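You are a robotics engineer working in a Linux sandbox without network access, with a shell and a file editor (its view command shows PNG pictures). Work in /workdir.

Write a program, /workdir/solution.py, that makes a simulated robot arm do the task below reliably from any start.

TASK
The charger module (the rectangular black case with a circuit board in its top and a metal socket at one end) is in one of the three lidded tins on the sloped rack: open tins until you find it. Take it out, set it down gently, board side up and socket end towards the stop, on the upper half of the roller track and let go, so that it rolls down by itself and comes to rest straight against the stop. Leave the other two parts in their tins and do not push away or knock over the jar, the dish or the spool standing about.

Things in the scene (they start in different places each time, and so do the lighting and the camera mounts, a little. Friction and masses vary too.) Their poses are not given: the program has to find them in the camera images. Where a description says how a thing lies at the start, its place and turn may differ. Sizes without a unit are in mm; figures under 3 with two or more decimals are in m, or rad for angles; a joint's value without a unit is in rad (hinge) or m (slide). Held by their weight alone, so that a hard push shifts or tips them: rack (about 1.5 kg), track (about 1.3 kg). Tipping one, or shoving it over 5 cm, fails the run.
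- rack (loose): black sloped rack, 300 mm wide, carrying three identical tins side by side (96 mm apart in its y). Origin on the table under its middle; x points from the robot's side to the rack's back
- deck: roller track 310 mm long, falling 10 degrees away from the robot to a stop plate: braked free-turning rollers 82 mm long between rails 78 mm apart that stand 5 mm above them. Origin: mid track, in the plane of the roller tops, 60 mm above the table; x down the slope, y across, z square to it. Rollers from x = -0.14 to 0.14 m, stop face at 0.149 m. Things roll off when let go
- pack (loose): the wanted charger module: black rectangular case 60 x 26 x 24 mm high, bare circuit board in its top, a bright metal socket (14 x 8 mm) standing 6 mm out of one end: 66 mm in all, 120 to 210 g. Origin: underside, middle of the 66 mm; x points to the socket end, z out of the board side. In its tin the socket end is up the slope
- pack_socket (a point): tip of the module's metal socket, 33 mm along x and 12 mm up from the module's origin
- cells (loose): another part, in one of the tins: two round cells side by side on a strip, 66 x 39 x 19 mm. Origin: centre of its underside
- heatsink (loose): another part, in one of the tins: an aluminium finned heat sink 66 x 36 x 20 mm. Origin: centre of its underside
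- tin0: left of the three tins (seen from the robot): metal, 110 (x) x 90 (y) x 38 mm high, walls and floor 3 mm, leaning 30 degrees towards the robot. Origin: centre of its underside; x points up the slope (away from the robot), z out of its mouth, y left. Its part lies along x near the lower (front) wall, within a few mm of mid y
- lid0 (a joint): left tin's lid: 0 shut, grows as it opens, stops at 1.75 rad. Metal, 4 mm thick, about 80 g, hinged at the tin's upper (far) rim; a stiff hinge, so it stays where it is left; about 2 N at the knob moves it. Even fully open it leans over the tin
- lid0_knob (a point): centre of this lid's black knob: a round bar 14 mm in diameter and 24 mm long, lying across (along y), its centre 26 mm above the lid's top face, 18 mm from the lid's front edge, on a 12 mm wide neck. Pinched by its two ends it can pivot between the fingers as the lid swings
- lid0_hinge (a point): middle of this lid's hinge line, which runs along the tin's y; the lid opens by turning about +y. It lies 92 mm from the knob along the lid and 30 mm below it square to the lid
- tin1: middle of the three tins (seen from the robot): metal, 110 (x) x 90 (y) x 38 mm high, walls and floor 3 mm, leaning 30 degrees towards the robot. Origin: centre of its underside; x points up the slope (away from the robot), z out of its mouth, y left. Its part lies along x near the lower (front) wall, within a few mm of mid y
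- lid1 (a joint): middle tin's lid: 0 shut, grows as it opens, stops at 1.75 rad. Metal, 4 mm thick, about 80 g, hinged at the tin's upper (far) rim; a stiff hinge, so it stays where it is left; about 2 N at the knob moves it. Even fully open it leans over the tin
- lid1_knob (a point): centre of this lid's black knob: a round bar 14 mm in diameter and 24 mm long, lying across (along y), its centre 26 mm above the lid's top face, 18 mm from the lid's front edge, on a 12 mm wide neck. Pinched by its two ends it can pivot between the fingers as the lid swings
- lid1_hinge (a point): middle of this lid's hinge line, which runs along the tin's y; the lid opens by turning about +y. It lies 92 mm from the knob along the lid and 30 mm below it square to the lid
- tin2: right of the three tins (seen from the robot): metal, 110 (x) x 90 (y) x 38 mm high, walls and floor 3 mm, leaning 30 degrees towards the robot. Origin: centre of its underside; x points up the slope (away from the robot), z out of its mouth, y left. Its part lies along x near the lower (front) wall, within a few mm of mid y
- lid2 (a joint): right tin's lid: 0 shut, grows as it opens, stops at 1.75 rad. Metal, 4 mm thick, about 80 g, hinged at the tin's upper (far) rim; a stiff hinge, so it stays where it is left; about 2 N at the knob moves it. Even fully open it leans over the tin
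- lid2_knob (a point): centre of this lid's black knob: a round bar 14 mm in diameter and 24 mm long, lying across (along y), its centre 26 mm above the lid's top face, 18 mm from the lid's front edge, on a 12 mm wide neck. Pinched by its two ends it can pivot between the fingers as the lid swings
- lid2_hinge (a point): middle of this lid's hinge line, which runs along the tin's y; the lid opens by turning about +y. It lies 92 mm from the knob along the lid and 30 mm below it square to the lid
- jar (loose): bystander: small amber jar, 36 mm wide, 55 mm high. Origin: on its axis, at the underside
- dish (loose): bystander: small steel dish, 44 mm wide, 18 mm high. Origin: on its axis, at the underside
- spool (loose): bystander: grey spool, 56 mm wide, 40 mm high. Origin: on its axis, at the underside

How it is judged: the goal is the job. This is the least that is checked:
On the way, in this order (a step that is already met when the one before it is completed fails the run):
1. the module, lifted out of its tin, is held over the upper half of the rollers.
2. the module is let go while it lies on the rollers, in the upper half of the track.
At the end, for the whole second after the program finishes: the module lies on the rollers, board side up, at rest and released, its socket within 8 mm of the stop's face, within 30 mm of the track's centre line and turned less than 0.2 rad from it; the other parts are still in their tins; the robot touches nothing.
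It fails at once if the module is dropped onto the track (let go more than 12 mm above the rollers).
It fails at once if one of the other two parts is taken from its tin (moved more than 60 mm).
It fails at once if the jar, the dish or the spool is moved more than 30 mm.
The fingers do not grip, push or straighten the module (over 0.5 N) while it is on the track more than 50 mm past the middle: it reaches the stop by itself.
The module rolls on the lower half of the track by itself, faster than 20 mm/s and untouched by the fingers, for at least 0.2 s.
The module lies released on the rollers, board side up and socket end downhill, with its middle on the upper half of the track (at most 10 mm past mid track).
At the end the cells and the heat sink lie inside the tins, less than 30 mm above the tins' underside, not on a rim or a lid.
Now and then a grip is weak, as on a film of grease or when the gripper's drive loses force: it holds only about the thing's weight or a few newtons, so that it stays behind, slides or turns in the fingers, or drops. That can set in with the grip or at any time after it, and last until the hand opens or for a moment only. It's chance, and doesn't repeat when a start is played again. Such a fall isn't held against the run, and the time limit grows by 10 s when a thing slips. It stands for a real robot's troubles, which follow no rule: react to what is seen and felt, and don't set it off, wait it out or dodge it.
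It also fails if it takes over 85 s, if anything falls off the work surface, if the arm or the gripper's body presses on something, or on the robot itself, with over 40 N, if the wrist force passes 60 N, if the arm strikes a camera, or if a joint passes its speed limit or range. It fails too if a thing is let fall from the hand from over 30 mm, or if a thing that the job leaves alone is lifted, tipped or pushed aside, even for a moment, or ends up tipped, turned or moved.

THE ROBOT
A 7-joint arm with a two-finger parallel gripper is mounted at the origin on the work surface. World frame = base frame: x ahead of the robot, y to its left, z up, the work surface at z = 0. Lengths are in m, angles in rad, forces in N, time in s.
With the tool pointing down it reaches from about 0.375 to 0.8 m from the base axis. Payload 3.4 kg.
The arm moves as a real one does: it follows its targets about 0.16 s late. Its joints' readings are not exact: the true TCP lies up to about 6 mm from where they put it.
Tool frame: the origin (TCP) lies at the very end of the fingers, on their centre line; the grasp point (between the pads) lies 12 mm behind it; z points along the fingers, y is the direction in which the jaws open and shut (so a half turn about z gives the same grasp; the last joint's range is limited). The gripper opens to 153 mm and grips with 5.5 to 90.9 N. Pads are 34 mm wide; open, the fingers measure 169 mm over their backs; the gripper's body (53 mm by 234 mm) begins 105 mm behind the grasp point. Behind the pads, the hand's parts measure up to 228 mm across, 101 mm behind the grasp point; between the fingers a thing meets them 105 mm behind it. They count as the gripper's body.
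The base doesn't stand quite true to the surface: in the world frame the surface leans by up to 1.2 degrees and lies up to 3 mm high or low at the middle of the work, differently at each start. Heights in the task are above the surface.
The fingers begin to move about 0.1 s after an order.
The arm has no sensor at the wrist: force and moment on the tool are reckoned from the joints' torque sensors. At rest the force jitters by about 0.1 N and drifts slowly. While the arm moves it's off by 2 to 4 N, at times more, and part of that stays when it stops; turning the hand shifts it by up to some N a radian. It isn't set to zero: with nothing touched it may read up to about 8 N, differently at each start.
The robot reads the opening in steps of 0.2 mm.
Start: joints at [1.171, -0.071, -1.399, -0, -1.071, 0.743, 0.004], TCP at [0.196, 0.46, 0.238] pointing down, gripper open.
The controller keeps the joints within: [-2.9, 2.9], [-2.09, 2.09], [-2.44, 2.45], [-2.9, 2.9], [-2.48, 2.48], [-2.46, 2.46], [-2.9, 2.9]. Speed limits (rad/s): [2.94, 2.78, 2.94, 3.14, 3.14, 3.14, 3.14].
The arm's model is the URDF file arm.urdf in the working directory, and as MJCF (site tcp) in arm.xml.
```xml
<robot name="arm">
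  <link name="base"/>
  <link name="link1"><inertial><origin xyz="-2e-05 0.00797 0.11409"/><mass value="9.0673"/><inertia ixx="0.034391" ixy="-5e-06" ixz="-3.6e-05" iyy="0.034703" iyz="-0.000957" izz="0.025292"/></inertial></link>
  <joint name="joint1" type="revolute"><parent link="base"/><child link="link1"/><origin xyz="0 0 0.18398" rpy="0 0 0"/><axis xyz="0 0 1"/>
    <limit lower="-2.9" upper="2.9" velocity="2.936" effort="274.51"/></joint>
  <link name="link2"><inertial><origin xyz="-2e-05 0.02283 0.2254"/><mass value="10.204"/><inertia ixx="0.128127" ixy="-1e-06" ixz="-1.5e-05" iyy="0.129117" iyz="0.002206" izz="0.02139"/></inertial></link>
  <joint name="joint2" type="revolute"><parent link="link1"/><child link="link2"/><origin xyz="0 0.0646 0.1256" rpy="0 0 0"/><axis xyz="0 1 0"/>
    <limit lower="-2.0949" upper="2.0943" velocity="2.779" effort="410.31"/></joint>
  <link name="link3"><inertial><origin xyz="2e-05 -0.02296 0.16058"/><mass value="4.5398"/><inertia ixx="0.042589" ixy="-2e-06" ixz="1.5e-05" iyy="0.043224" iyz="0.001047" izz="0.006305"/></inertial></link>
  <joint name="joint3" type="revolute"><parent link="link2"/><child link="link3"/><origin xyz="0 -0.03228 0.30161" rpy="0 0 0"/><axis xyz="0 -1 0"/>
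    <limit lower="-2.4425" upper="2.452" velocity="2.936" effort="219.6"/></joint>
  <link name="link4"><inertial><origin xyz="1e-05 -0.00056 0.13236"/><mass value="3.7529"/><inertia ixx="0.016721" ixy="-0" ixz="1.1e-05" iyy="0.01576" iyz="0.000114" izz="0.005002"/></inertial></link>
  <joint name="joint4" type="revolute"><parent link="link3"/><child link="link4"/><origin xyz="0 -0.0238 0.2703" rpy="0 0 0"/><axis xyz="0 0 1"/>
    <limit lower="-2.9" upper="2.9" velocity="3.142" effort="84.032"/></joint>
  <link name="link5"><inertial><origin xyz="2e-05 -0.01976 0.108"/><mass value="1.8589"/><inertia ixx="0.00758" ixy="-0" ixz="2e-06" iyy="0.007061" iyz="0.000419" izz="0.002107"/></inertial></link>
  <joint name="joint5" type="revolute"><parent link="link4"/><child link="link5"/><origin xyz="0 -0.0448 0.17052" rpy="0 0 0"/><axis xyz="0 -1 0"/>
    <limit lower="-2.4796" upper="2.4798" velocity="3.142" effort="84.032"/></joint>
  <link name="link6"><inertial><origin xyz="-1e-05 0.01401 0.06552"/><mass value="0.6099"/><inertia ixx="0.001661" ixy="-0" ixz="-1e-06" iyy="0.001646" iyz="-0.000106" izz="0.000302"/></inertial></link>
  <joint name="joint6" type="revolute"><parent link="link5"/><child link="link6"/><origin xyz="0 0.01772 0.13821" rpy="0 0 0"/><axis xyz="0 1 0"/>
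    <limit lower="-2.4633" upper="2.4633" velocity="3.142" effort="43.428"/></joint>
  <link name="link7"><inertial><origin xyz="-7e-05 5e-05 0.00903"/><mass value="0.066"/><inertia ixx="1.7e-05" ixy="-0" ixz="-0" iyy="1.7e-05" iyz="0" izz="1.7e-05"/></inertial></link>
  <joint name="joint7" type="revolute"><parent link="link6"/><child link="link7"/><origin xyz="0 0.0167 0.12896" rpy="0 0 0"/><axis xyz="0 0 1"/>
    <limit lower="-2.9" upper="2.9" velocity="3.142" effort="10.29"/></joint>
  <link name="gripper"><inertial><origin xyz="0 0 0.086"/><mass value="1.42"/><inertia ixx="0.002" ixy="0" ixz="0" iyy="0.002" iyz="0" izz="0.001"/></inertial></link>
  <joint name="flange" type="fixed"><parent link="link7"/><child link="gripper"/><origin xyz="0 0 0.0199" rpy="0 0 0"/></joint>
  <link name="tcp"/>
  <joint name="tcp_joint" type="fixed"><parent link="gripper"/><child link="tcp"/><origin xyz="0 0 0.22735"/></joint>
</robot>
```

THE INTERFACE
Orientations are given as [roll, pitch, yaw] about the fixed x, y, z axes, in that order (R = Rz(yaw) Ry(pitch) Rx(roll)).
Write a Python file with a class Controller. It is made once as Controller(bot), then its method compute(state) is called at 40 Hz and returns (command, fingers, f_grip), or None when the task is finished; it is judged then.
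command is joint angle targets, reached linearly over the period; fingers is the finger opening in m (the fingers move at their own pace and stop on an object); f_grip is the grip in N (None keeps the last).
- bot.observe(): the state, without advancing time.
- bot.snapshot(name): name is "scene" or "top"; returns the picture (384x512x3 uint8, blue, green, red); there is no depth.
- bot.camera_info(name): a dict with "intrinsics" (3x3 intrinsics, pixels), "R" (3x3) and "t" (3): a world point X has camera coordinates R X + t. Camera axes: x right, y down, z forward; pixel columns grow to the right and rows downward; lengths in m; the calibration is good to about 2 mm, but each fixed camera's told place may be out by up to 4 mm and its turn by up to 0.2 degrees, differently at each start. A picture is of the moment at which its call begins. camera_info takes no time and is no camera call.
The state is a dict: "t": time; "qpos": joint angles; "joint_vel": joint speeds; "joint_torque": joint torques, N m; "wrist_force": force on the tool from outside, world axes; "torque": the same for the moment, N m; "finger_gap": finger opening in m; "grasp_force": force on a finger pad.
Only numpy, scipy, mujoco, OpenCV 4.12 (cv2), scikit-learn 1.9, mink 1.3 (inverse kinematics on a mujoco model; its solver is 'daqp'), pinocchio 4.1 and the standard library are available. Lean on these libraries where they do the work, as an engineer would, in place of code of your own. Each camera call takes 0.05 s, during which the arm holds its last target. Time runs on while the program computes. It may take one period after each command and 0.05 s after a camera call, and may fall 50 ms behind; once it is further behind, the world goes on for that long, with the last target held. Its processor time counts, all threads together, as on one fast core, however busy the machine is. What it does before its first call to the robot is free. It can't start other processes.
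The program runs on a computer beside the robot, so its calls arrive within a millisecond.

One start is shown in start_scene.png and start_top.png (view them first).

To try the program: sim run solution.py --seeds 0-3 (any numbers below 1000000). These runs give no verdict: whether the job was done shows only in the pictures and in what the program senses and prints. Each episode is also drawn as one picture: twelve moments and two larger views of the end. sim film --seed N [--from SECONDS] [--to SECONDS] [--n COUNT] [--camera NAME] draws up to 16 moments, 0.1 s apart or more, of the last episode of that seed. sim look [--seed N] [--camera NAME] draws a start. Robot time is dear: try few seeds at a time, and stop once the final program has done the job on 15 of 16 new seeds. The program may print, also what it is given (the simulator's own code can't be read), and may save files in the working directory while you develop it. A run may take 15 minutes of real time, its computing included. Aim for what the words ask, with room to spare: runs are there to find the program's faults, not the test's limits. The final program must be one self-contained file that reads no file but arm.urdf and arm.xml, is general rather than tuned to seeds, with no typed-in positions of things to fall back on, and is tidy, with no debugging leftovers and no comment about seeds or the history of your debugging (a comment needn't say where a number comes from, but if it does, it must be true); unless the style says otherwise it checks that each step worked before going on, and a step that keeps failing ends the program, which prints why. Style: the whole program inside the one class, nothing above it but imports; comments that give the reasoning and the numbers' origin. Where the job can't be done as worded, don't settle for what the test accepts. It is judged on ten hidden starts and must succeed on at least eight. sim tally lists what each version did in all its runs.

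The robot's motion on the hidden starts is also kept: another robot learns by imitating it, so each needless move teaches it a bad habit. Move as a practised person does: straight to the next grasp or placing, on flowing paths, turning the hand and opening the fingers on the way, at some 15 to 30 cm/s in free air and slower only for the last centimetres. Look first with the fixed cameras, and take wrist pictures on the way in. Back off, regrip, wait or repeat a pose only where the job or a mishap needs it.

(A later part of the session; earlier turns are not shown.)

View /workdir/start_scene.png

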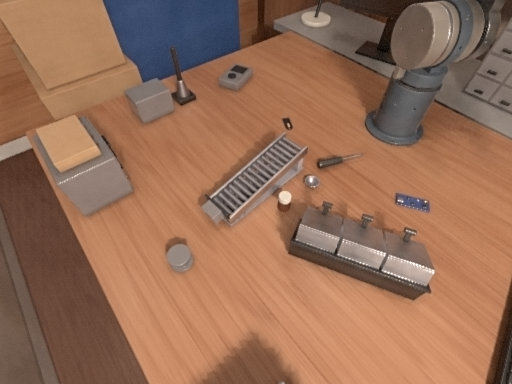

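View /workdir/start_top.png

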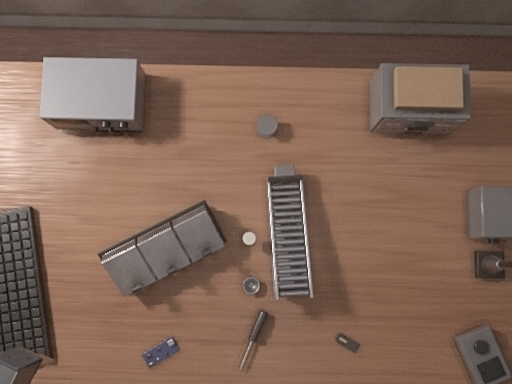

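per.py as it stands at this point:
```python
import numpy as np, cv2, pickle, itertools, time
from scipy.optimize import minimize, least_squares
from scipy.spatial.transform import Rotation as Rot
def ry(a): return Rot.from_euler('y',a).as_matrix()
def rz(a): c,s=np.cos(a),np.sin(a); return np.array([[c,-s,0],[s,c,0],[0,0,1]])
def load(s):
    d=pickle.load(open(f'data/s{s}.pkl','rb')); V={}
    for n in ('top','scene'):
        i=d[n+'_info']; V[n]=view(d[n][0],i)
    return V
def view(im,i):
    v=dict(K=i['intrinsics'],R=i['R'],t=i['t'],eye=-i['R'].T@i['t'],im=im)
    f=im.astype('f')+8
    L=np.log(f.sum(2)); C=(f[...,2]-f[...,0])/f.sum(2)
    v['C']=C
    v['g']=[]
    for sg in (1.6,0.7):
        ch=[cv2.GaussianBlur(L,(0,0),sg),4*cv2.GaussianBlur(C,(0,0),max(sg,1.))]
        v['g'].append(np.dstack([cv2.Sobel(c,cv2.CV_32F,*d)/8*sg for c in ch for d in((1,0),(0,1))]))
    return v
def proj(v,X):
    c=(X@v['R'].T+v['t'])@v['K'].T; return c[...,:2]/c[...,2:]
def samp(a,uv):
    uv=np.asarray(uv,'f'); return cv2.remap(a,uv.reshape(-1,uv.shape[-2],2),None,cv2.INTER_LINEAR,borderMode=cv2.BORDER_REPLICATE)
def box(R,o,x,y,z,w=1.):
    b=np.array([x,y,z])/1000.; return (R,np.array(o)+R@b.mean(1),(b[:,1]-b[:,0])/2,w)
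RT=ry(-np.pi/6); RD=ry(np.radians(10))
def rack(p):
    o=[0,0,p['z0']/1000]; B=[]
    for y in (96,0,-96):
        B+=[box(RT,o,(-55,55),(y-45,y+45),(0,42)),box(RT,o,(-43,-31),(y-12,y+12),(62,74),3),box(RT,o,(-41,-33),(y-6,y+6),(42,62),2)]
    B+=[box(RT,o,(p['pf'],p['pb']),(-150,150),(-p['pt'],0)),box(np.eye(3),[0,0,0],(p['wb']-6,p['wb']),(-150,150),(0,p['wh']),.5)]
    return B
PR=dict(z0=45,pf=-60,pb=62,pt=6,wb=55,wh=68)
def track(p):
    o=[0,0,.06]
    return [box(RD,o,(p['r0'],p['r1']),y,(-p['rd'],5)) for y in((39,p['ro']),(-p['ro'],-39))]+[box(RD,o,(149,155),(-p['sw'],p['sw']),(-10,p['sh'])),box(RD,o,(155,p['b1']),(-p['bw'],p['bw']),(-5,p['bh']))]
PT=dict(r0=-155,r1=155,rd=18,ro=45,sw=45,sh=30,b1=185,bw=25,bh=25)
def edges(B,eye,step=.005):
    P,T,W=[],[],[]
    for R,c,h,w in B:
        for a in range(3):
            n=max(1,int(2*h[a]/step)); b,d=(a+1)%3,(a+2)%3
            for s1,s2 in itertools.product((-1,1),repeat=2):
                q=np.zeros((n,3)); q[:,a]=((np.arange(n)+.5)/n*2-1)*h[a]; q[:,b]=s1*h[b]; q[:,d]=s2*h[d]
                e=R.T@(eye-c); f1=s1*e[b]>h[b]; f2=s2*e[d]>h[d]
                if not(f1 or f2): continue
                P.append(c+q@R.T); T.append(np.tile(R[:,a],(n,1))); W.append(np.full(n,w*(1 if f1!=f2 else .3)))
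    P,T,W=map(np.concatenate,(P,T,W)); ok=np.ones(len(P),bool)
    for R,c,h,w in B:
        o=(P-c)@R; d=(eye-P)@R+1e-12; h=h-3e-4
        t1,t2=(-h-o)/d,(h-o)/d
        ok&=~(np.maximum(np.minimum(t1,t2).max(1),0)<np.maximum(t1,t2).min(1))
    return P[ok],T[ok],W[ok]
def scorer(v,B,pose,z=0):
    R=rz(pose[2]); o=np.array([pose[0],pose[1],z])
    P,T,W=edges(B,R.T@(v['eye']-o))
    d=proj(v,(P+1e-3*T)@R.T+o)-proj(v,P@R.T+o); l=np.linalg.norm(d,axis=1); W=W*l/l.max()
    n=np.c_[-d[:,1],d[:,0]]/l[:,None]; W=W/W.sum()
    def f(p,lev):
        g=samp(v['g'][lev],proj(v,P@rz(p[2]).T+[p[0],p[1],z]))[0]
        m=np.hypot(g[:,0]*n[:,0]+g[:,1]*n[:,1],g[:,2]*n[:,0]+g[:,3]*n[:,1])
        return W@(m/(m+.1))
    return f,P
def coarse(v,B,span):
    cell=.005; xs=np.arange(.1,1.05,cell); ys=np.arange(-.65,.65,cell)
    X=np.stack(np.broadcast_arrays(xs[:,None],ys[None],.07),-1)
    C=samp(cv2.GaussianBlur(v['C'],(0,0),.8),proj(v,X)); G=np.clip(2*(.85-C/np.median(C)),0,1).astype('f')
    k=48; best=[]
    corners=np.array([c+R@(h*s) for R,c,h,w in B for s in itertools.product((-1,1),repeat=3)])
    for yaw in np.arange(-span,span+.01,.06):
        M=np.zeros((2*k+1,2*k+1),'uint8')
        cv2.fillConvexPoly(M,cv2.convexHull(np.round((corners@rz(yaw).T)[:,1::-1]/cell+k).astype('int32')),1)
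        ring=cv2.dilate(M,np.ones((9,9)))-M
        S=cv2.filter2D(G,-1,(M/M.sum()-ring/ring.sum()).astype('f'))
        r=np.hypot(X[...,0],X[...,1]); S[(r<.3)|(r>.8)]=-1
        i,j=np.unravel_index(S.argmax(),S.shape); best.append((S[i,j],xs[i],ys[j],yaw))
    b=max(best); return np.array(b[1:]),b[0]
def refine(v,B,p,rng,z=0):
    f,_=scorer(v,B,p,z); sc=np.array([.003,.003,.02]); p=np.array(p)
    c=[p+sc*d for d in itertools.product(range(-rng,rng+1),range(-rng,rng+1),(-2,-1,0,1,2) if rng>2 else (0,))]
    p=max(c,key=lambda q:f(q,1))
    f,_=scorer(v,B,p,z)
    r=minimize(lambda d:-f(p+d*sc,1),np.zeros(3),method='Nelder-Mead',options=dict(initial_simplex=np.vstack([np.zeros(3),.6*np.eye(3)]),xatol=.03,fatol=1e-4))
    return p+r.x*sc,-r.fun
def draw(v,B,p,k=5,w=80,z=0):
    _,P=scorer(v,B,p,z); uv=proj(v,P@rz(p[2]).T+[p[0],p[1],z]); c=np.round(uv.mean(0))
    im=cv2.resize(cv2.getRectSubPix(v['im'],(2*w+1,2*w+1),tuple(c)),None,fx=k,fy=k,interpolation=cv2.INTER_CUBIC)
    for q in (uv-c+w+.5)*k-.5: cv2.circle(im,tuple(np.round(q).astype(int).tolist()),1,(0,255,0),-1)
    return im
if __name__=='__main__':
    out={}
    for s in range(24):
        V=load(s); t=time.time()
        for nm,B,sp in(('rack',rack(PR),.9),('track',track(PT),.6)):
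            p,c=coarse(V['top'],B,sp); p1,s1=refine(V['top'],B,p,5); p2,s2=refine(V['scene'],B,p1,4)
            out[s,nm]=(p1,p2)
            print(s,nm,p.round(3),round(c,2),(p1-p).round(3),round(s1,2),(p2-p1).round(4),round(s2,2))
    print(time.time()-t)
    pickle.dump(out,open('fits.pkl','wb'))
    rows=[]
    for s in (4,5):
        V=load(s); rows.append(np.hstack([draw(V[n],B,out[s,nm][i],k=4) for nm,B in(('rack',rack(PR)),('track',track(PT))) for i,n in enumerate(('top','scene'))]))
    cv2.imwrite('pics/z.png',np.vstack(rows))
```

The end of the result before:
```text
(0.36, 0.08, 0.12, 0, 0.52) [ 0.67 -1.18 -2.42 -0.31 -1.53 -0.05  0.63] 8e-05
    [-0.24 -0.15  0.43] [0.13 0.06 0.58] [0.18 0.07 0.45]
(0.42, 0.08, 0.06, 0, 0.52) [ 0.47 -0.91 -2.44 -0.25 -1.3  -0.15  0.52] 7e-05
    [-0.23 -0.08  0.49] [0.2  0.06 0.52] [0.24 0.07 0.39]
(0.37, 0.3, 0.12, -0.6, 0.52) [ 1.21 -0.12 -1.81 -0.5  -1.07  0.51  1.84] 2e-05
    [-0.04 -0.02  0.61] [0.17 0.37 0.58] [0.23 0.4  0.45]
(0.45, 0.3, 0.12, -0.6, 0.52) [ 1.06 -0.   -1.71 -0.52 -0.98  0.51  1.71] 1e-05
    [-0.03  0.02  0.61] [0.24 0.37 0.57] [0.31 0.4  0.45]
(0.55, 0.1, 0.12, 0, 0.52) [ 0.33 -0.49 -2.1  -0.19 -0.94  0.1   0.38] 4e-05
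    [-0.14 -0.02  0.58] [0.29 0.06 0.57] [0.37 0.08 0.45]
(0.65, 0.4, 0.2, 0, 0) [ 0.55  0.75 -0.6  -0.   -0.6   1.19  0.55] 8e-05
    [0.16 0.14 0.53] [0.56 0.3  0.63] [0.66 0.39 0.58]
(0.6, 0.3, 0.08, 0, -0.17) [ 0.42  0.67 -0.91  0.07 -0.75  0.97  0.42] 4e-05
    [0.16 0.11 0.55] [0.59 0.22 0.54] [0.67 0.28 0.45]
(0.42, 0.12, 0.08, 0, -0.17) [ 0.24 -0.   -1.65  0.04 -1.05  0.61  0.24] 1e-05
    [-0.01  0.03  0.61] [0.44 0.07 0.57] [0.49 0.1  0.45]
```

```bash
cd /workdir; cat > solution.py <<'E'
import itertools

import cv2
import mink
import mujoco
import numpy as np
from scipy.optimize import least_squares, minimize
from scipy.signal import convolve


class Controller:
    DT = 0.025
    SLOPE = np.radians(30)
    FALL = np.radians(10)
    TIN_HEIGHT = 0.049
    TIN_Y = (0.096, 0.0, -0.096)
    HINGE = np.array([0.055, 0.0, 0.038])
    KNOB = np.array([-0.092, 0.0, 0.030])
    LID_OPEN = 1.68
    KNOB_LEAN = np.radians(10)
    PACK_LEAN = np.radians(20)
    FAST = 0.28

    class Failed(Exception):
        pass

    def __init__(self, bot):
        self.bot = bot
        self.model = mujoco.MjModel.from_xml_path("arm.xml")
        self.arm = mink.Configuration(self.model)
        self.sensed = mink.Configuration(self.model)
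        self.tool_task = mink.FrameTask("tcp", "site", position_cost=1.0, orientation_cost=0.5)
        self.posture = mink.PostureTask(self.model, 2e-3 * np.array([0, 1, 1, 1, 1, 1, 0]))
        self.limits = [mink.ConfigurationLimit(self.model, min_distance_from_limits=0.05)]
        self.script = self.job()

    def compute(self, state):
        self.state = state
        try:
            next(self.script)
        except StopIteration:
            return None
        except self.Failed as why:
            print(f"Giving up at {state['t']:.1f} s: {why}")
            return None
        return self.solve_ik(), self.opening, self.grip

    # geometry
    @staticmethod
    def ry(a):
        c, s = np.cos(a), np.sin(a)
        return np.array([[c, 0, s], [0, 1, 0], [-s, 0, c]])

    @staticmethod
    def rz(a):
        c, s = np.cos(a), np.sin(a)
        return np.array([[c, -s, 0], [s, c, 0], [0, 0, 1]])

    def tin_frame(self, tin):
        turn = self.rz(self.rack[3])
        return turn @ self.ry(-self.SLOPE), self.rack[:3] + turn @ [0, self.TIN_Y[tin], self.TIN_HEIGHT]

    def in_tin(self, tin, point):
        R, origin = self.tin_frame(tin)
        return origin + R @ point

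    def deck_frame(self):
        return self.rz(self.track[3]) @ self.ry(self.FALL), self.track[:3] + [0, 0, 0.06]

    def tool_axes(self, pose):
        return self.rz(pose[3]) @ self.ry(np.pi - pose[4])

    def backed(self, pose, distance):
        return np.r_[pose[:3] - distance * self.tool_axes(pose)[:, 2], pose[3:]]

    # motion
    def solve_ik(self):
        self.tool_task.set_target(mink.SE3.from_rotation_and_translation(
            mink.SO3.from_matrix(self.tool_axes(self.pose)), self.pose[:3]))
        start = self.arm.q
        for _ in range(2):
            step = mink.solve_ik(self.arm, [self.tool_task, self.posture], 1.0, "daqp", damping=1e-6, limits=self.limits)
            self.arm.integrate_inplace(step, 1.0)
        step = self.arm.q - start
        self.arm.update(start + step / max(1.0, np.abs(step).max() / (2.0 * self.DT)))
        return self.arm.q

    def tcp(self):
        self.sensed.update(self.state["qpos"])
        return self.sensed.data.site("tcp").xpos.copy()

    def path(self, legs, blend=0.4):
        poses, times = [self.pose], [0.0]
        for pose, speed in legs:
            step = pose - poses[-1]
            times.append(times[-1] + max(np.linalg.norm(step[:3]) / speed, np.linalg.norm(step[3:]) / 1.0, 1e-4))
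            poses.append(pose)
        window = np.hanning(round(blend / self.DT) + 2)[1:-1]
        ticks = self.DT * np.arange(2 - len(window), np.ceil(times[-1] / self.DT) + len(window))
        return np.column_stack([np.convolve(np.interp(ticks, times, c), window / window.sum(), "valid") for c in np.transpose(poses)])

    def move(self, *legs, blend=0.4):
        for self.pose in self.path(legs, blend):
            yield

    def wait(self, seconds):
        for _ in range(round(seconds / self.DT)):
            yield

    # vision
    def look(self, name):
        image = self.bot.snapshot(name)
        info = self.bot.camera_info(name)
        colour = image.astype(np.float32) + 8
        total = colour.sum(2)
        warmth = (colour[..., 2] - colour[..., 0]) / total
        layers = cv2.GaussianBlur(np.log(total), (0, 0), 0.7), 4 * cv2.GaussianBlur(warmth, (0, 0), 1.0)
        slopes = np.dstack([cv2.Sobel(a, cv2.CV_32F, *d, scale=0.7 / 8) for a in layers for d in ((1, 0), (0, 1))])
        return dict(info, eye=-info["R"].T @ info["t"], image=image, warmth=warmth, slopes=slopes)

    @staticmethod
    def project(view, points):
        pixels = (points @ view["R"].T + view["t"]) @ view["intrinsics"].T
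        return pixels[..., :2] / pixels[..., 2:]

    def sample(self, view, layer, points):
        pixels = self.project(view, points).astype(np.float32)
        values = cv2.remap(layer, pixels.reshape(-1, pixels.shape[-2], 2), None, cv2.INTER_LINEAR, borderMode=cv2.BORDER_REPLICATE)
        return values.reshape(pixels.shape[:-1] + layer.shape[2:])

    @staticmethod
    def box(R, origin, x, y, z, weight=1.0):
        span = np.array([x, y, z]) / 1000
        return R, origin + R @ span.mean(1), np.ptp(span, axis=1) / 2, weight

    def rack_boxes(self):
        R, origin = self.ry(-self.SLOPE), np.array([0, 0, self.TIN_HEIGHT])
        boxes = [self.box(R, origin, (-63, 63), (-150, 150), (-6, 0)),
                 self.box(np.eye(3), np.zeros(3), (44, 50), (-150, 150), (0, 68), 0.5)]
        for y in 1000 * np.array(self.TIN_Y):
            boxes += [self.box(R, origin, (-55, 55), (y - 45, y + 45), (0, 42)),
                      self.box(R, origin, (-43, -31), (y - 12, y + 12), (62, 74), 3),
                      self.box(R, origin, (-41, -33), (y - 6, y + 6), (42, 62), 2)]
        return boxes

    def track_boxes(self):
        R, origin = self.ry(self.FALL), np.array([0, 0, 0.06])
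        return [self.box(R, origin, (-151, 151), (39, 45), (-17, 5)),
                self.box(R, origin, (-151, 151), (-45, -39), (-17, 5)),
                self.box(R, origin, (149, 155), (-42, 42), (-10, 29)),
                self.box(R, origin, (155, 185), (-25, 25), (-5, 29))]

    @staticmethod
    def hidden(points, boxes, eye):
        blocked = np.zeros(len(points), bool)
        for R, centre, half, _ in boxes:
            start, ray = (points - centre) @ R, (eye - points) @ R + 1e-12
            a, b = (3e-4 - half - start) / ray, (half - 3e-4 - start) / ray
            blocked |= np.minimum(a, b).max(1).clip(0) < np.maximum(a, b).min(1)
        return blocked

    def visible_edges(self, boxes, eye):
        points, along, weights = [], [], []
        for (R, centre, half, weight), a, s, t in itertools.product(boxes, range(3), (-1, 1), (-1, 1)):
            b, c = (a + 1) % 3, (a + 2) % 3
            towards = (eye - centre) @ R
            faces = int(s * towards[b] > half[b]) + int(t * towards[c] > half[c])
            if faces and weight:
                n = max(1, int(2 * half[a] / 0.005))
                edge = np.zeros((n, 3))
                edge[:, a], edge[:, b], edge[:, c] = (2 * np.arange(n) + 1) / n - 1, s, t
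                points.append(centre + (edge * half) @ R.T)
                along.append(np.tile(R[:, a], (n, 1)))
                weights.append(np.full(n, weight if faces == 1 else 0.3 * weight))
        points, along, weights = map(np.concatenate, (points, along, weights))
        seen = ~self.hidden(points, boxes, eye)
        return points[seen], along[seen], weights[seen]

    def edge_scorer(self, view, boxes, place):
        R = self.rz(place[3])
        points, along, weights = self.visible_edges(boxes, (view["eye"] - place[:3]) @ R)
        run = self.project(view, (points + 1e-3 * along) @ R.T + place[:3]) - self.project(view, points @ R.T + place[:3])
        length = np.linalg.norm(run, axis=1) + 1e-9
        nx, ny = -run[:, 1] / length, run[:, 0] / length
        weights = weights * length / (weights @ length)

        def score(p):
            g = self.sample(view, view["slopes"], points @ self.rz(p[3]).T + p[:3])
            contrast = np.hypot(g[:, 0] * nx + g[:, 1] * ny, g[:, 2] * nx + g[:, 3] * ny)
            return weights @ (contrast / (contrast + 0.1))
        return score

    def fit_edges(self, view, boxes, place, reach, turns=1):
        unit = np.array([[0.003, 0, 0, 0], [0, 0.003, 0, 0], [0, 0, 0, 0.025]])
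        steps = range(-reach, reach + 1)
        grid = place + np.array(list(itertools.product(steps, steps, range(-turns, turns + 1)))) @ unit
        place = max(grid, key=self.edge_scorer(view, boxes, place))
        score = self.edge_scorer(view, boxes, place)
        best = minimize(lambda d: -score(place + d @ unit), np.zeros(3), method="Nelder-Mead",
                        options=dict(initial_simplex=0.6 * np.eye(4, 3, -1), xatol=0.03, fatol=1e-4))
        return place + best.x @ unit, -best.fun

    def find_outline(self, view, boxes, max_turn):
        cell, k = 0.005, 48
        x, y = np.meshgrid(np.arange(0.1, 1.05, cell), np.arange(-0.75, 0.75, cell), indexing="ij")
        warmth = self.sample(view, cv2.GaussianBlur(view["warmth"], (0, 0), 0.8), np.dstack([x, y, 0 * x + 0.07]))
        grey = np.clip(2 * (0.85 - warmth / np.median(warmth)), 0, 1)
        in_reach = (np.hypot(x, y) > 0.3) & (np.hypot(x, y) < 0.8)
        corners = np.array([c + R @ (h * s) for R, c, h, _ in boxes for s in itertools.product((-1, 1), repeat=3)])
        found = []
        for yaw in np.arange(-max_turn, max_turn + 0.01, 0.06):
            inside = np.zeros((2 * k + 1, 2 * k + 1), np.uint8)
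            cv2.fillConvexPoly(inside, cv2.convexHull(np.round((corners @ self.rz(yaw).T)[:, 1::-1] / cell + k).astype(np.int32)), 1)
            rim = cv2.dilate(inside, np.ones((9, 9))) - inside
            match = cv2.filter2D(grey, -1, inside / inside.sum() - rim / rim.sum()) * in_reach
            i = match.argmax()
            found.append((match.flat[i], x.flat[i], y.flat[i], 0.0, yaw))
        return np.array(max(found)[1:])

    def survey(self):
        views = self.look("top"), self.look("scene")
        fits = []
        for name, boxes, max_turn in (("rack", self.rack_boxes(), 0.9), ("track", self.track_boxes(), 0.6)):
            above, score = self.fit_edges(views[0], boxes, self.find_outline(views[0], boxes, max_turn), 4, 2)
            aslant, score2 = self.fit_edges(views[1], boxes, above, 5, 0)
            if min(score, score2) < 0.25:
                raise self.Failed(f"the {name} is not to be seen in both cameras")
            fits.append((above, aslant))
        fits = np.array(fits)
        middle = fits[:, 0, :2].mean(0)

        def places(u):
            xy = u[:4].reshape(2, 2)
            return np.c_[xy, u[4] + (xy - middle) @ u[5:7]]

        def misfit(u):
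            out = [u[4:7] / [0.002, 0.008, 0.008]]
            for c, view in enumerate(views):
                shift, turn = u[7 + 6 * c:10 + 6 * c], u[10 + 6 * c:13 + 6 * c]
                rays = places(u) + [0, 0, 0.08] - view["eye"]
                told = self.project(view, view["eye"] + rays + shift + np.cross(turn, rays))
                out += [(told - self.project(view, fits[:, c, :3] + [0, 0, 0.08])).ravel() / 0.4, shift / 0.002, turn / 0.0015]
            return np.concatenate(out)

        u = least_squares(misfit, np.r_[fits[:, 0, :2].ravel(), np.zeros(15)], method="lm").x
        self.rack, self.track = np.c_[places(u), fits[:, :, 3].mean(1)]
        self.fits = fits

    # job
    def knob_pose(self, tin, angle):
        knob = self.in_tin(tin, self.HINGE + self.ry(angle) @ self.KNOB)
        pose = np.r_[knob + self.rz(self.rack[3]) @ [0.002, 0, 0], self.rack[3], self.KNOB_LEAN]
        return self.backed(pose, -0.010)

    def job(self):
        self.arm.update(self.state["qpos"])
        self.posture.set_target(self.state["qpos"])
        tool = self.arm.data.site("tcp")
        self.pose = np.r_[tool.xpos, np.arctan2(-tool.xmat[1], tool.xmat[4]), 0.0]
        self.opening, self.grip = self.state["finger_gap"], 6.0
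        self.survey()
        yield
        for tin in range(3):
            self.opening, self.grip = 0.055, 6.0
            k = self.knob_pose(tin, 0)
            self.mark('approach')
            yield from self.move((self.backed(k, 0.07), self.FAST), (self.backed(k, 0.02), 0.15), (k, 0.06))
            self.mark('close')
            self.opening = 0.0
            yield from self.wait(0.8)
            self.look('scene')
            side = self.rz(self.rack[3])[:, 1]
            self.mark('swing')
            yield from self.move(*[(self.knob_pose(tin, a), 0.12) for a in np.linspace(0, self.LID_OPEN, 30)])
            yield from self.wait(0.2)
            self.look('scene')
            self.mark('release')
            self.opening = 0.055
            yield from self.wait(0.3)
            fwd = np.r_[self.rz(self.rack[3])[:, 0], 0, 0]
            up = self.backed(self.pose, 0.05)
            hover = np.r_[self.in_tin(tin, [-0.02, 0, 0.16]), self.rack[3], self.PACK_LEAN]
            self.mark('leave')
            yield from self.move((up, 0.2), (up - 0.06 * fwd, self.FAST), (hover, self.FAST))
            self.look('top'); self.look('scene')
E
cat > devtail.py <<'E'

import pickle, time
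_Base = Controller
class Controller(_Base):
    def __init__(s, bot):
        super().__init__(bot); s.L=[]; s.P=[]; s.M=[]
    def mark(s, n): s.M.append((s.state['t'], n))
    def look(s, n):
        v=super().look(n); s.P.append((s.state['t'],n,{k:v[k] for k in ('image','R','t','intrinsics','eye')},s.state['qpos'],s.rack.copy() if hasattr(s,'rack') else None))
        if n=='top': s.key=f'{abs(v["t"][0])*1e8:.0f}'
        return v
    def compute(s, st):
        try: r=super().compute(st)
        except Exception:
            import traceback; print(traceback.format_exc()); r=None
        s.L.append(dict(st,pose=s.pose.copy(),tcp=s.tcp(),opening=s.opening,grip=s.grip,cmd=None if r is None else r[0]))
        if r is None:
            pickle.dump(dict(L=s.L,P=s.P,M=s.M,rack=s.rack,track=s.track,fits=getattr(s,'fits',None)),open(f'data/t_{s.key}.pkl','wb')); print('FILE',f'data/t_{s.key}.pkl')
        return r
E
cat > go.sh <<'E'
cat solution.py devtail.py > dev.py
sim run dev.py --seeds $1 > run.log; awk '/^seed/{s=$2; sub(":","",s)} /FILE/{print "mv "$2" data/r"s".pkl"}' run.log | sh; grep -v FILE run.log
E
sh go.sh 0
```

```text
seed 0: ran (20.17 s, 0.24 s of it while the program computed)
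  peaks (forces smoothed over 0.04 s; joint_speed as a share of its limit): {'wrist_N': 8.26, 'joint_speed': 0.43}
  printed:
seed 0 drawn, picture: /workdir/pics/film_27_0.png
1 run
```

View /workdir/pics/film_27_0.png

```bash
cd /workdir; python -c "import matplotlib; print(matplotlib.__version__)"; cat > show.py <<'E'
import pickle,sys,numpy as np
from per import rz
np.set_printoptions(precision=1,suppress=True,linewidth=200,floatmode='fixed')
d=pickle.load(open(f'data/r{sys.argv[1]}.pkl','rb')); a,b,k=float(sys.argv[2]),float(sys.argv[3]),int(sys.argv[4])
R=rz(d['rack'][3]); M=list(d['M'])
for i,l in enumerate(d['L']):
    while M and M[0][0]<=l['t']:
        m=M.pop(0)
        if a<=m[0]<=b: print('--',m)
    if a<=l['t']<=b and i%k==0: print('%.2f'%l['t'],(l['pose'][:3]-d['rack'][:3])@R*1e3,(l['tcp']-l['pose'][:3])@R*1e3,'F',l['wrist_force']@R,'T',l['torque']@R*10,'gap %.1f %.1f'%(l['finger_gap']*1e3,l['grasp_force']))
E
python show.py 0 0 14 4
```

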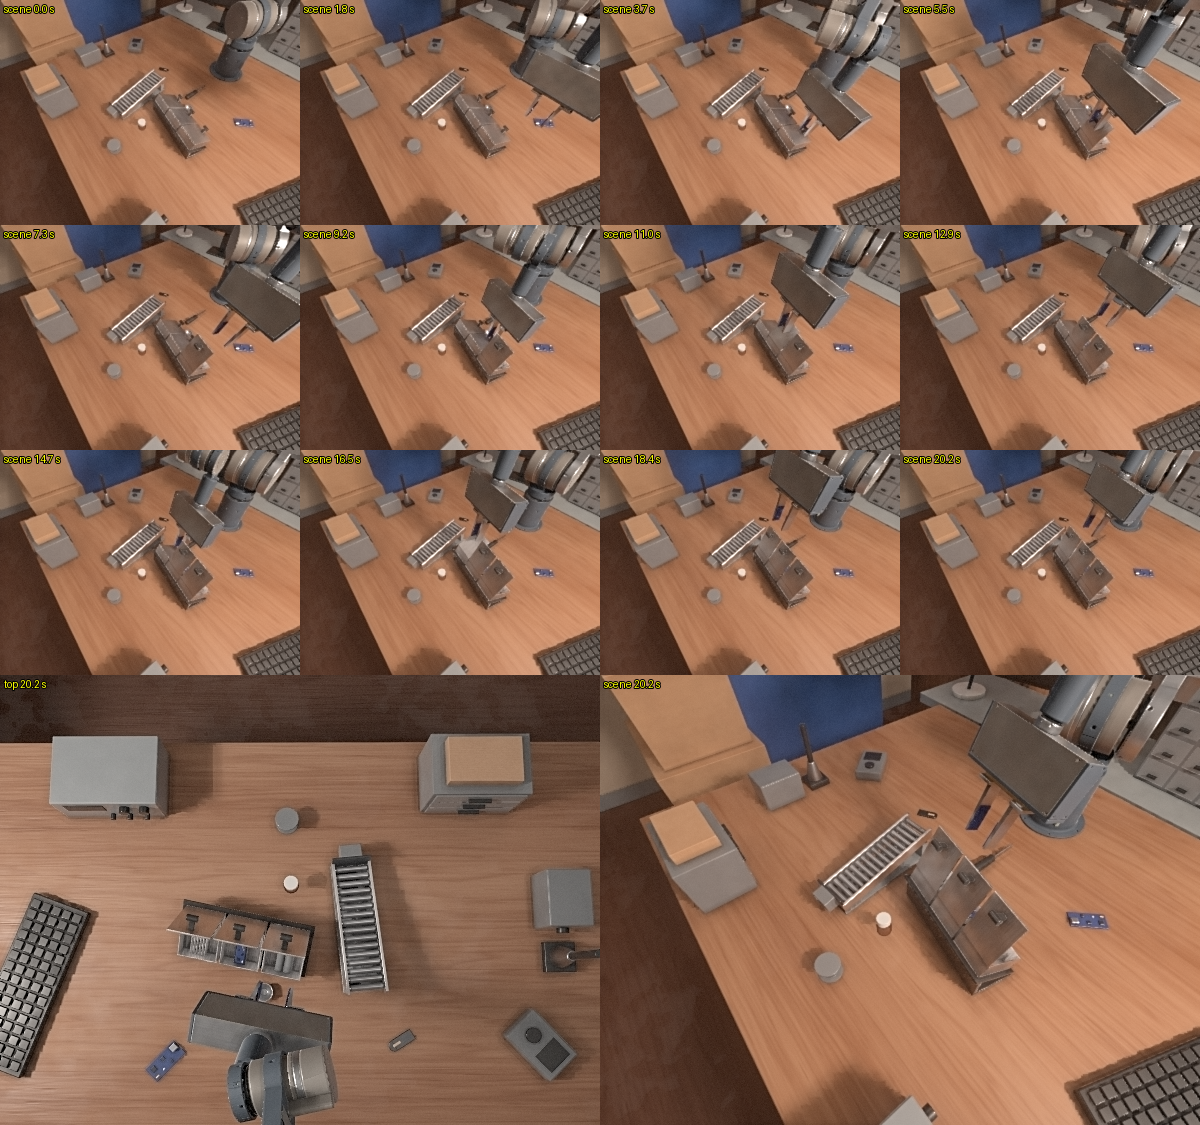

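```text
0.00 [-400.0  280.7  235.8] [0.0 0.0 0.0] F [ 1.4  2.0 -2.7] T [ 4.0 -1.2  1.1] gap 152.9 0.0
-- (0.3667, 'approach')
0.44 [-398.9  280.1  235.5] [-1.1  0.6  0.3] F [ 1.2  1.8 -2.7] T [ 3.7 -1.2  1.0] gap 152.9 0.0
0.54 [-391.1  275.6  233.4] [-8.7  5.1  2.4] F [ 0.7  1.5 -2.5] T [ 2.9 -0.6  0.9] gap 143.9 0.0
0.64 [-373.2  265.5  228.6] [-23.1  14.2   6.5] F [ 0.2  2.9 -2.0] T [ 4.7 -0.2  1.3] gap 123.5 0.0
0.74 [-350.2  252.4  222.4] [-35.0  21.2   9.7] F [-0.4  3.5 -3.3] T [5.9 1.4 1.3] gap 101.3 0.0
0.84 [-326.7  239.1  216.1] [-39.7  23.2  10.7] F [ 0.8  1.9 -3.4] T [ 3.6 -0.2  0.9] gap 79.2 0.0
0.94 [-303.2  225.8  209.8] [-40.6  23.1  10.7] F [ 2.0  1.2 -2.6] T [ 2.9 -2.4  1.2] gap 59.8 0.0
1.04 [-279.8  212.5  203.5] [-40.8  23.0  10.8] F [ 0.8  2.2 -2.8] T [4.2 0.0 1.2] gap 55.5 0.0
1.14 [-256.3  199.2  197.3] [-40.8  23.0  10.9] F [ 2.6  1.9 -3.4] T [ 3.5 -2.7  1.5] gap 55.0 0.0
1.24 [-232.9  185.9  191.0] [-40.8  22.9  11.0] F [ 2.0  2.1 -2.5] T [ 3.5 -1.9  1.3] gap 55.0 0.0
1.34 [-209.4  172.6  184.7] [-41.2  22.3  10.8] F [ 3.4  0.5 -2.7] T [ 1.0 -4.0  1.4] gap 55.0 0.0
1.44 [-185.9  159.3  178.4] [-41.3  22.4  10.8] F [ 4.8  1.4 -2.3] T [ 2.5 -6.7  2.1] gap 55.0 0.0
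1.54 [-162.5  145.9  172.1] [-41.4  22.3  10.8] F [ 3.7  0.2 -3.4] T [ 0.9 -3.9  1.3] gap 55.0 0.0
1.64 [-139.0  132.6  165.8] [-41.4  22.4  11.1] F [ 6.0  0.9 -2.4] T [ 2.1 -7.9  2.6] gap 55.0 0.0
1.74 [-115.6  119.3  159.5] [-41.4  22.5  11.5] F [ 6.5  1.1 -3.2] T [ 2.6 -8.6  2.8] gap 55.0 0.0
1.84 [-93.5 106.9 152.6] [-40.1  21.5  12.1] F [ 3.4 -0.3 -3.0] T [ 0.2 -3.2  1.3] gap 55.0 0.0
1.94 [-78.2  98.8 143.1] [-32.7  16.5  15.0] F [ 5.2  0.1 -2.4] T [ 1.0 -5.9  2.0] gap 55.0 0.0
2.04 [-71.5  96.2 129.9] [-19.7   8.1  20.1] F [ 5.9 -0.9 -3.2] T [ 0.5 -6.5  2.0] gap 55.0 0.0
2.14 [-68.6  96.0 115.5] [-9.0  2.3 24.7] F [ 6.4 -0.9 -3.1] T [ 0.4 -7.0  2.2] gap 55.0 0.0
2.24 [-66.4  96.0 102.9] [-5.2  0.5 23.9] F [ 5.3 -1.2 -1.9] T [-0.9 -5.8  2.0] gap 55.0 0.0
2.34 [-64.9  96.0  94.2] [-4.7 -0.2 17.9] F [ 6.0 -1.2 -4.4] T [-0.4 -6.8  2.5] gap 55.0 0.0
2.44 [-63.8  96.0  88.0] [-4.4 -0.5 12.1] F [ 5.2 -0.9 -2.9] T [-0.6 -6.1  2.3] gap 55.0 0.0
2.54 [-62.9  96.0  82.9] [-3.3 -0.2  9.5] F [ 5.0 -1.4 -2.6] T [-1.2 -5.8  2.1] gap 55.0 0.0
2.64 [-62.4  96.0  80.1] [-1.7  0.4  7.1] F [ 6.7 -1.0 -2.4] T [-0.9 -8.5  2.7] gap 55.0 0.0
2.74 [-62.3  96.0  79.6] [-0.7  0.3  3.7] F [ 4.9 -1.6 -3.2] T [-1.4 -5.2  1.9] gap 55.0 0.0
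-- (2.8167, 'close')
2.84 [-62.3  96.0  79.5] [-0.4  0.1  1.3] F [ 5.1 -1.9 -2.8] T [-2.1 -5.5  1.9] gap 55.0 0.0
2.94 [-62.3  96.0  79.5] [-0.1  0.2  0.6] F [ 5.9 -1.2 -2.3] T [-1.3 -7.0  2.3] gap 53.3 0.0
3.04 [-62.3  96.0  79.5] [0.2 0.3 0.7] F [ 5.7 -0.8 -2.6] T [-0.3 -6.9  2.5] gap 36.1 0.0
3.14 [-62.3  96.0  79.5] [ 0.6 -0.1  0.6] F [ 6.4 -3.8 -1.7] T [-6.2 -8.7  0.8] gap 23.9 6.0
3.24 [-62.3  96.0  79.5] [ 0.6 -0.1  0.6] F [ 6.4 -3.6 -0.2] T [-5.9 -9.6  0.9] gap 23.9 6.0
3.34 [-62.3  96.0  79.5] [ 0.6 -0.1  0.6] F [ 6.4 -3.6  1.0] T [ -5.8 -10.0   0.9] gap 23.9 6.0
3.44 [-62.3  96.0  79.5] [ 0.6 -0.1  0.6] F [ 6.1 -3.8  2.1] T [-6.3 -9.5  0.8] gap 23.9 6.0
3.54 [-62.3  96.0  79.5] [ 0.6 -0.1  0.5] F [ 5.8 -3.8  2.9] T [-6.2 -9.3  0.6] gap 23.9 6.0
-- (3.6167, 'swing')
3.69 [-62.3  96.0  79.6] [ 0.6 -0.1  0.5] F [ 5.8 -3.8  2.8] T [-6.2 -9.2  0.6] gap 23.9 6.0
3.79 [-62.6  96.0  81.4] [ 0.9 -0.1 -1.3] F [ 5.8 -3.7  2.9] T [-6.2 -9.2  0.5] gap 23.9 6.0
3.89 [-63.4  96.0  88.0] [ 1.7 -0.1 -7.9] F [ 6.4 -3.3 -0.3] T [-5.5 -9.5  0.8] gap 23.9 6.0
3.99 [-63.9  96.0  98.9] [  1.3  -0.5 -16.8] F [ 6.3  0.4 -4.2] T [ 2.6 -7.7  2.3] gap 23.9 6.0
4.09 [-63.3  96.0 110.8] [ -1.2  -1.0 -21.3] F [ 4.8  1.1 -6.0] T [ 4.6 -3.9  2.7] gap 23.9 6.0
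4.19 [-61.2  96.0 122.6] [ -3.7  -1.1 -21.2] F [ 2.3 -2.3 -5.7] T [-2.1  1.1  1.3] gap 23.9 6.0
4.29 [-57.6  96.0 133.9] [ -5.3  -0.1 -19.7] F [ 4.3 -3.5 -5.4] T [-5.4 -3.1  1.1] gap 23.9 6.0
4.39 [-52.6  96.0 144.8] [ -7.1   0.4 -18.4] F [ 4.0 -4.1 -5.5] T [-6.3 -2.2  0.5] gap 23.9 6.0
4.49 [-46.4  96.0 155.0] [ -9.3   0.4 -17.2] F [ 4.9 -4.2 -3.8] T [-7.5 -4.2  1.1] gap 24.2 6.0
4.59 [-38.9  96.0 164.3] [-11.5   0.3 -16.2] F [ 3.0 -3.8 -4.4] T [-6.2 -0.1  0.4] gap 24.2 6.0
4.69 [-30.4  96.0 172.6] [-13.8   0.2 -15.1] F [ 3.3 -2.0 -3.7] T [-2.3 -0.7  1.4] gap 24.2 6.0
4.79 [-20.9  96.0 179.8] [-16.1  -0.1 -13.5] F [ 1.1 -3.1 -4.2] T [-3.8  3.4  0.4] gap 24.2 6.0
4.89 [-10.5  96.0 185.8] [-17.6  -0.1 -11.3] F [ 2.5 -2.2 -4.0] T [-2.8  0.9  1.0] gap 24.2 6.0
4.99 [  0.5  96.0 190.4] [-18.9  -0.2  -9.0] F [ 2.2 -3.7 -2.9] T [-5.4  1.5  0.5] gap 24.2 6.0
5.09 [ 11.5  96.0 193.6] [-19.4  -0.2  -6.5] F [ 1.8 -3.9 -2.2] T [-6.1  1.7  0.4] gap 24.2 6.0
5.19 [ 19.5  96.0 195.3] [-16.5  -0.3  -3.8] F [ 1.8 -5.9  0.6] T [-10.5   1.3  -0.1] gap 24.2 6.0
5.29 [ 22.5  96.0 195.8] [-9.1 -0.4 -1.3] F [ 3.2 -4.6  0.2] T [-8.3 -1.1  0.4] gap 24.2 6.0
5.39 [ 22.8  96.0 195.9] [-2.8 -0.5 -0.2] F [ 3.4 -5.2  2.9] T [-10.3  -2.5   0.2] gap 24.2 6.0
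5.49 [ 22.8  96.0 195.9] [-0.6 -0.6 -0.0] F [ 3.2 -6.5  3.8] T [-12.4  -2.5  -0.3] gap 24.2 6.0
5.59 [ 22.8  96.0 195.9] [-0.3 -0.6  0.1] F [ 2.8 -6.5  2.3] T [-12.2  -2.4  -0.4] gap 24.2 6.0
-- (5.6167, 'release')
5.74 [ 22.8  96.0 195.9] [-0.3 -0.6  0.0] F [ 3.3 -6.8  2.2] T [-13.2  -2.7  -0.5] gap 24.2 6.0
5.84 [ 22.8  96.0 195.9] [-0.1  0.4  0.0] F [ 5.6 -0.8 -3.1] T [-0.0 -6.0  2.3] gap 33.1 0.0
5.94 [ 22.8  96.0 195.9] [-0.1  0.6 -0.2] F [ 5.7 -1.5 -3.3] T [-1.3 -6.7  2.4] gap 50.8 0.0
-- (5.9667, 'leave')
6.04 [ 22.6  96.0 196.7] [ 0.1  0.7 -1.1] F [ 5.5 -1.4 -3.0] T [-1.1 -6.3  2.3] gap 54.5 0.0
6.14 [ 21.5  96.0 203.3] [ 1.5  0.8 -7.3] F [ 5.6 -1.2 -3.5] T [-0.5 -6.5  2.4] gap 55.0 0.0
6.24 [ 18.7  96.0 218.3] [  3.5   0.2 -20.2] F [ 5.6 -1.5 -5.1] T [-1.1 -6.4  2.2] gap 55.0 0.0
6.34 [ 11.5  96.0 234.6] [  8.0  -0.6 -28.1] F [ 6.3 -0.4 -4.6] T [ 1.0 -7.2  2.8] gap 55.0 0.0
6.44 [ -5.6  96.0 243.2] [ 22.1   0.0 -20.7] F [ 6.3 -0.9 -3.4] T [-0.1 -7.2  2.4] gap 55.0 0.0
6.54 [-30.1  96.0 242.4] [38.2  1.4 -4.0] F [ 6.6 -1.0 -1.7] T [-0.7 -7.3  2.1] gap 55.0 0.0
6.64 [-52.6  96.0 231.5] [42.8  2.1 14.7] F [ 5.9 -0.7 -0.9] T [ 0.1 -6.4  2.0] gap 55.0 0.0
6.74 [-71.0  96.0 212.0] [39.4  2.7 31.5] F [ 3.8 -1.3 -0.2] T [-1.5 -3.3  1.3] gap 55.0 0.0
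6.84 [-86.1  96.0 192.3] [33.5  2.6 38.5] F [ 5.0 -0.9 -2.2] T [-0.3 -4.4  2.0] gap 55.0 0.0
6.94 [-95.0  96.0 180.6] [22.3  1.2 30.3] F [ 4.3 -2.0 -1.7] T [-2.9 -3.3  1.4] gap 55.0 0.0
7.04 [-97.2  96.0 177.7] [ 7.9 -0.5 14.1] F [ 3.3 -1.5 -2.1] T [-2.3 -1.8  1.6] gap 55.0 0.0
-- (7.1167, 'approach')
7.24 [-97.3  95.8 177.5] [-1.8  0.6  1.7] F [ 5.9 -0.2 -3.6] T [ 1.0 -3.8  2.8] gap 55.0 0.0
7.34 [-96.3  91.9 176.3] [-0.2  5.7  4.4] F [ 5.4 -2.2 -2.3] T [-2.7 -2.8  1.4] gap 55.0 0.0
7.44 [-92.9  77.3 171.9] [-2.3 18.4  8.3] F [ 5.7 -1.5 -2.3] T [-1.9 -3.8  1.9] gap 55.0 0.0
7.54 [-87.2  53.5 164.7] [-7.2 34.6 11.5] F [ 4.1  1.5 -2.3] T [ 1.9 -1.8  2.6] gap 55.0 0.0
7.64 [-81.1  28.1 156.6] [-9.5 43.4 13.7] F [ 5.2  0.8 -2.0] T [ 1.3 -4.1  2.8] gap 55.0 0.0
7.74 [-75.8   8.9 146.9] [-8.5 38.7 16.6] F [ 5.1 -0.1 -1.5] T [ 0.4 -4.6  2.4] gap 55.0 0.0
7.84 [-72.1   1.0 134.2] [-5.1 23.0 21.4] F [ 6.0 -1.6 -1.2] T [-1.3 -6.1  2.1] gap 55.0 0.0
7.94 [-69.4   0.0 119.7] [-2.2  7.3 26.0] F [ 4.9 -3.8 -2.3] T [-4.1 -4.5  1.2] gap 55.0 0.0
8.04 [-67.0   0.0 106.3] [-0.5  0.7 26.8] F [ 7.0 -0.6 -1.6] T [ 0.5 -8.7  2.8] gap 55.0 0.0
8.14 [-65.3   0.0  96.4] [-1.8 -0.2 21.3] F [ 4.9 -0.8 -2.1] T [-0.3 -5.3  2.0] gap 55.0 0.0
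8.24 [-64.1   0.0  89.7] [-3.8  0.1 13.8] F [ 4.3 -2.3 -2.7] T [-3.1 -4.7  1.8] gap 55.0 0.0
8.34 [-63.1   0.0  84.2] [-3.8  0.5 10.0] F [ 4.9 -2.1 -1.6] T [-3.2 -5.9  2.0] gap 55.0 0.0
8.44 [-62.5   0.0  80.7] [-2.2  0.9  8.0] F [ 4.7 -1.3 -2.2] T [-1.4 -5.3  2.1] gap 55.0 0.0
8.54 [-62.3   0.0  79.6] [-0.8  0.8  4.8] F [ 5.5 -0.1 -2.5] T [ 0.9 -6.1  2.5] gap 55.0 0.0
-- (8.6417, 'close')
8.64 [-62.3   0.0  79.5] [-0.4  0.4  1.9] F [ 4.7 -1.4 -2.5] T [-1.3 -5.2  2.0] gap 55.0 0.0
8.74 [-62.3   0.0  79.5] [-0.1  0.2  0.7] F [ 4.9 -1.3 -2.5] T [-0.9 -5.7  2.2] gap 55.0 0.0
8.84 [-62.3   0.0  79.5] [0.2 0.3 0.7] F [ 5.0 -1.0 -2.3] T [-0.7 -5.5  2.1] gap 41.3 0.0
8.94 [-62.3   0.0  79.5] [0.5 0.8 0.7] F [ 5.7 -6.0 -1.9] T [-10.7  -6.7   0.4] gap 23.9 6.0
9.04 [-62.3   0.0  79.5] [0.6 0.7 0.7] F [ 3.9 -1.2  0.9] T [-0.4 -4.5  2.3] gap 23.9 6.0
9.14 [-62.3   0.0  79.5] [0.5 0.7 0.6] F [ 4.0 -1.1  1.6] T [-0.4 -4.9  2.3] gap 23.9 6.0
9.24 [-62.3   0.0  79.5] [0.5 0.7 0.6] F [ 4.1 -1.2  2.9] T [-0.3 -5.7  2.3] gap 23.9 6.0
9.34 [-62.3   0.0  79.5] [0.5 0.7 0.6] F [ 4.4 -1.0  3.8] T [-0.1 -6.5  2.3] gap 23.9 6.0
-- (9.4417, 'swing')
9.44 [-62.3   0.0  79.6] [0.5 0.7 0.6] F [ 4.3 -1.0  4.1] T [ 0.0 -6.6  2.3] gap 23.9 6.0
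9.59 [-62.5   0.0  80.6] [ 0.7  0.7 -0.5] F [ 4.4 -1.0  3.8] T [-0.1 -6.5  2.5] gap 23.9 6.0
9.69 [-63.2   0.0  85.9] [ 1.4  0.7 -5.8] F [ 4.8 -0.8  3.2] T [ 0.0 -7.3  2.5] gap 23.9 6.0
9.79 [-63.9   0.0  96.0] [  1.5   0.3 -14.6] F [ 8.1  0.6 -4.1] T [  3.8 -11.8   2.8] gap 23.9 6.0
9.89 [-63.6   0.0 107.8] [ -1.0  -1.1 -20.6] F [ 5.6 -0.6 -4.0] T [ 2.1 -6.7  2.5] gap 23.9 6.0
9.99 [-61.8   0.0 119.6] [ -3.4  -1.3 -21.5] F [ 1.6 -1.0 -5.6] T [1.0 2.7 2.0] gap 23.9 6.0
10.09 [-58.6   0.0 131.1] [ -5.6  -1.0 -20.4] F [ 2.4 -2.5 -3.4] T [-4.3  1.1  1.3] gap 23.9 6.0
10.19 [-54.0   0.0 142.2] [ -7.0  -0.3 -18.9] F [ 1.9 -3.8 -4.2] T [-6.2  2.5  0.9] gap 23.9 6.0
10.29 [-48.1   0.0 152.5] [ -8.7  -0.1 -17.5] F [ 3.0 -3.5 -4.2] T [-5.3  0.3  1.0] gap 23.9 6.0
10.39 [-40.9   0.0 162.1] [-10.8  -0.1 -16.5] F [ 2.0 -3.0 -5.3] T [-4.5  2.2  0.6] gap 23.9 6.0
10.49 [-32.6   0.0 170.6] [-13.2  -0.3 -15.5] F [ 2.7 -3.0 -4.6] T [-4.1  0.2  0.9] gap 23.9 6.0
10.59 [-23.3   0.0 178.1] [-15.3  -0.4 -13.8] F [ 3.2 -3.5 -3.2] T [-6.1 -0.2  1.1] gap 23.9 6.0
10.69 [-13.2   0.0 184.4] [-17.1  -0.7 -11.7] F [ 2.5 -3.6 -3.3] T [-6.1  1.0  0.8] gap 23.9 6.0
10.79 [ -2.3   0.0 189.4] [-18.5  -0.9  -9.4] F [ 1.7 -5.8 -1.7] T [-10.5   1.8   0.2] gap 23.9 6.0
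10.89 [  8.9   0.0 193.0] [-19.3  -0.8  -6.9] F [ 2.2 -4.8 -1.4] T [-8.4  0.9  0.5] gap 23.9 6.0
10.99 [ 18.0   0.0 195.0] [-17.4  -0.8  -4.2] F [ 2.9 -4.6 -1.7] T [-8.3 -0.7  0.9] gap 23.9 6.0
11.09 [ 22.2   0.0 195.8] [-10.8  -0.7  -1.6] F [ 2.3 -6.0 -0.7] T [-11.1   0.7  -0.2] gap 23.9 6.0
11.19 [ 22.8   0.0 195.9] [-3.8 -0.5 -0.2] F [ 2.6 -6.0  1.3] T [-11.1  -0.7  -0.2] gap 23.9 6.0
11.29 [ 22.8   0.0 195.9] [-0.7 -0.5  0.2] F [ 1.3 -7.0  2.9] T [-13.1   0.7  -1.0] gap 23.9 6.0
11.39 [ 22.8   0.0 195.9] [-0.1 -0.6  0.3] F [ 1.2 -6.5  2.4] T [-12.1   1.0  -0.9] gap 23.9 6.0
-- (11.4417, 'release')
11.54 [ 22.8   0.0 195.9] [-0.1 -0.5  0.3] F [ 1.5 -6.5  0.9] T [-12.1   0.6  -1.1] gap 23.9 6.0
11.64 [ 22.8   0.0 195.9] [0.0 0.0 0.2] F [ 3.3 -1.9 -2.6] T [-1.4 -2.7  1.2] gap 28.9 0.0
11.74 [ 22.8   0.0 195.9] [-0.0  0.6  0.0] F [ 4.8 -1.8 -3.2] T [-1.8 -5.2  1.9] gap 47.6 0.0
-- (11.7917, 'leave')
11.84 [ 22.7   0.0 196.2] [-0.0  0.6 -0.6] F [ 4.9 -1.8 -3.4] T [-1.3 -5.3  2.0] gap 54.0 0.0
11.94 [ 21.9   0.0 200.9] [ 1.0  0.7 -5.0] F [ 5.3 -1.2 -3.4] T [-0.8 -6.0  2.2] gap 54.8 0.0
12.04 [ 19.6   0.0 214.0] [  3.1   0.6 -16.7] F [ 5.4 -1.6 -4.4] T [-1.1 -5.8  2.0] gap 55.0 0.0
12.14 [ 14.1   0.0 231.0] [  5.9  -0.3 -27.4] F [ 5.8 -1.8 -4.7] T [-1.6 -6.7  2.4] gap 55.0 0.0
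12.24 [ -0.3   0.0 242.0] [ 17.6  -0.2 -23.8] F [ 5.1 -0.8 -2.1] T [-0.7 -5.4  2.0] gap 55.0 0.0
12.34 [-23.8   0.0 243.5] [35.0  0.8 -8.5] F [ 6.2 -1.0 -0.5] T [-0.9 -6.8  1.9] gap 55.0 0.0
12.44 [-47.5   0.0 235.2] [43.0  1.4 10.1] F [ 6.9  0.3 -1.4] T [ 1.6 -8.4  2.9] gap 55.0 0.0
12.54 [-66.6   0.0 217.4] [40.9  2.0 27.9] F [ 5.8 -1.6 -0.3] T [-1.9 -6.7  2.2] gap 55.0 0.0
12.64 [-82.8   0.0 196.7] [35.5  2.0 38.3] F [ 5.8 -0.5 -0.3] T [-0.2 -6.1  2.4] gap 55.0 0.0
12.74 [-93.5   0.0 182.6] [25.8  1.1 33.8] F [ 5.5  0.1 -1.3] T [ 0.9 -5.1  2.7] gap 55.0 0.0
12.84 [-97.1   0.0 177.9] [11.3 -0.2 18.2] F [ 3.4 -1.7 -2.9] T [-2.0 -1.4  1.5] gap 55.0 0.0
-- (12.9417, 'approach')
12.94 [-97.3  -0.0 177.6] [ 0.7 -0.4  5.4] F [ 4.0 -2.1 -3.3] T [-2.6 -2.1  1.8] gap 55.0 0.0
13.14 [-96.8  -2.4 176.9] [0.0 3.7 3.7] F [ 5.4 -1.6 -1.5] T [-2.1 -3.1  1.6] gap 55.0 0.0
13.24 [-94.0 -13.9 173.3] [-1.4 14.1  7.1] F [ 4.3 -1.6 -2.1] T [-2.0 -1.3  1.2] gap 55.0 0.0
13.34 [-88.7 -36.1 166.6] [-5.9 30.8 10.8] F [ 2.4  0.5 -1.1] T [0.0 0.6 1.4] gap 55.0 0.0
13.44 [-82.6 -61.8 158.7] [-9.7 41.9 13.1] F [ 2.4  1.3 -2.3] T [2.3 0.4 2.0] gap 55.0 0.0
13.54 [-77.0 -83.3 149.6] [-9.6 40.7 15.6] F [ 5.5  0.3 -2.9] T [ 1.9 -4.9  2.7] gap 55.0 0.0
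13.64 [-72.9 -94.0 137.6] [-6.5 26.9 20.1] F [ 5.0 -3.1 -2.6] T [-3.2 -4.1  1.3] gap 55.0 0.0
13.74 [-70.0 -96.0 123.4] [-2.6 10.1 25.1] F [ 6.8 -2.7 -1.3] T [-2.5 -7.5  2.3] gap 55.0 0.0
13.84 [-67.6 -96.0 109.4] [-1.2  0.8 26.8] F [ 5.2 -2.6 -1.2] T [-2.6 -5.5  1.6] gap 55.0 0.0
13.94 [-65.6 -96.0  98.5] [-1.5 -0.6 23.0] F [ 3.1 -1.6 -2.8] T [-1.2 -2.1  1.0] gap 55.0 0.0
Traceback (most recent call last):
  File "<string>", line 1, in <module>
    import matplotlib; print(matplotlib.__version__)
    ^^^^^^^^^^^^^^^^^
ModuleNotFoundError: No module named 'matplotlib'
```

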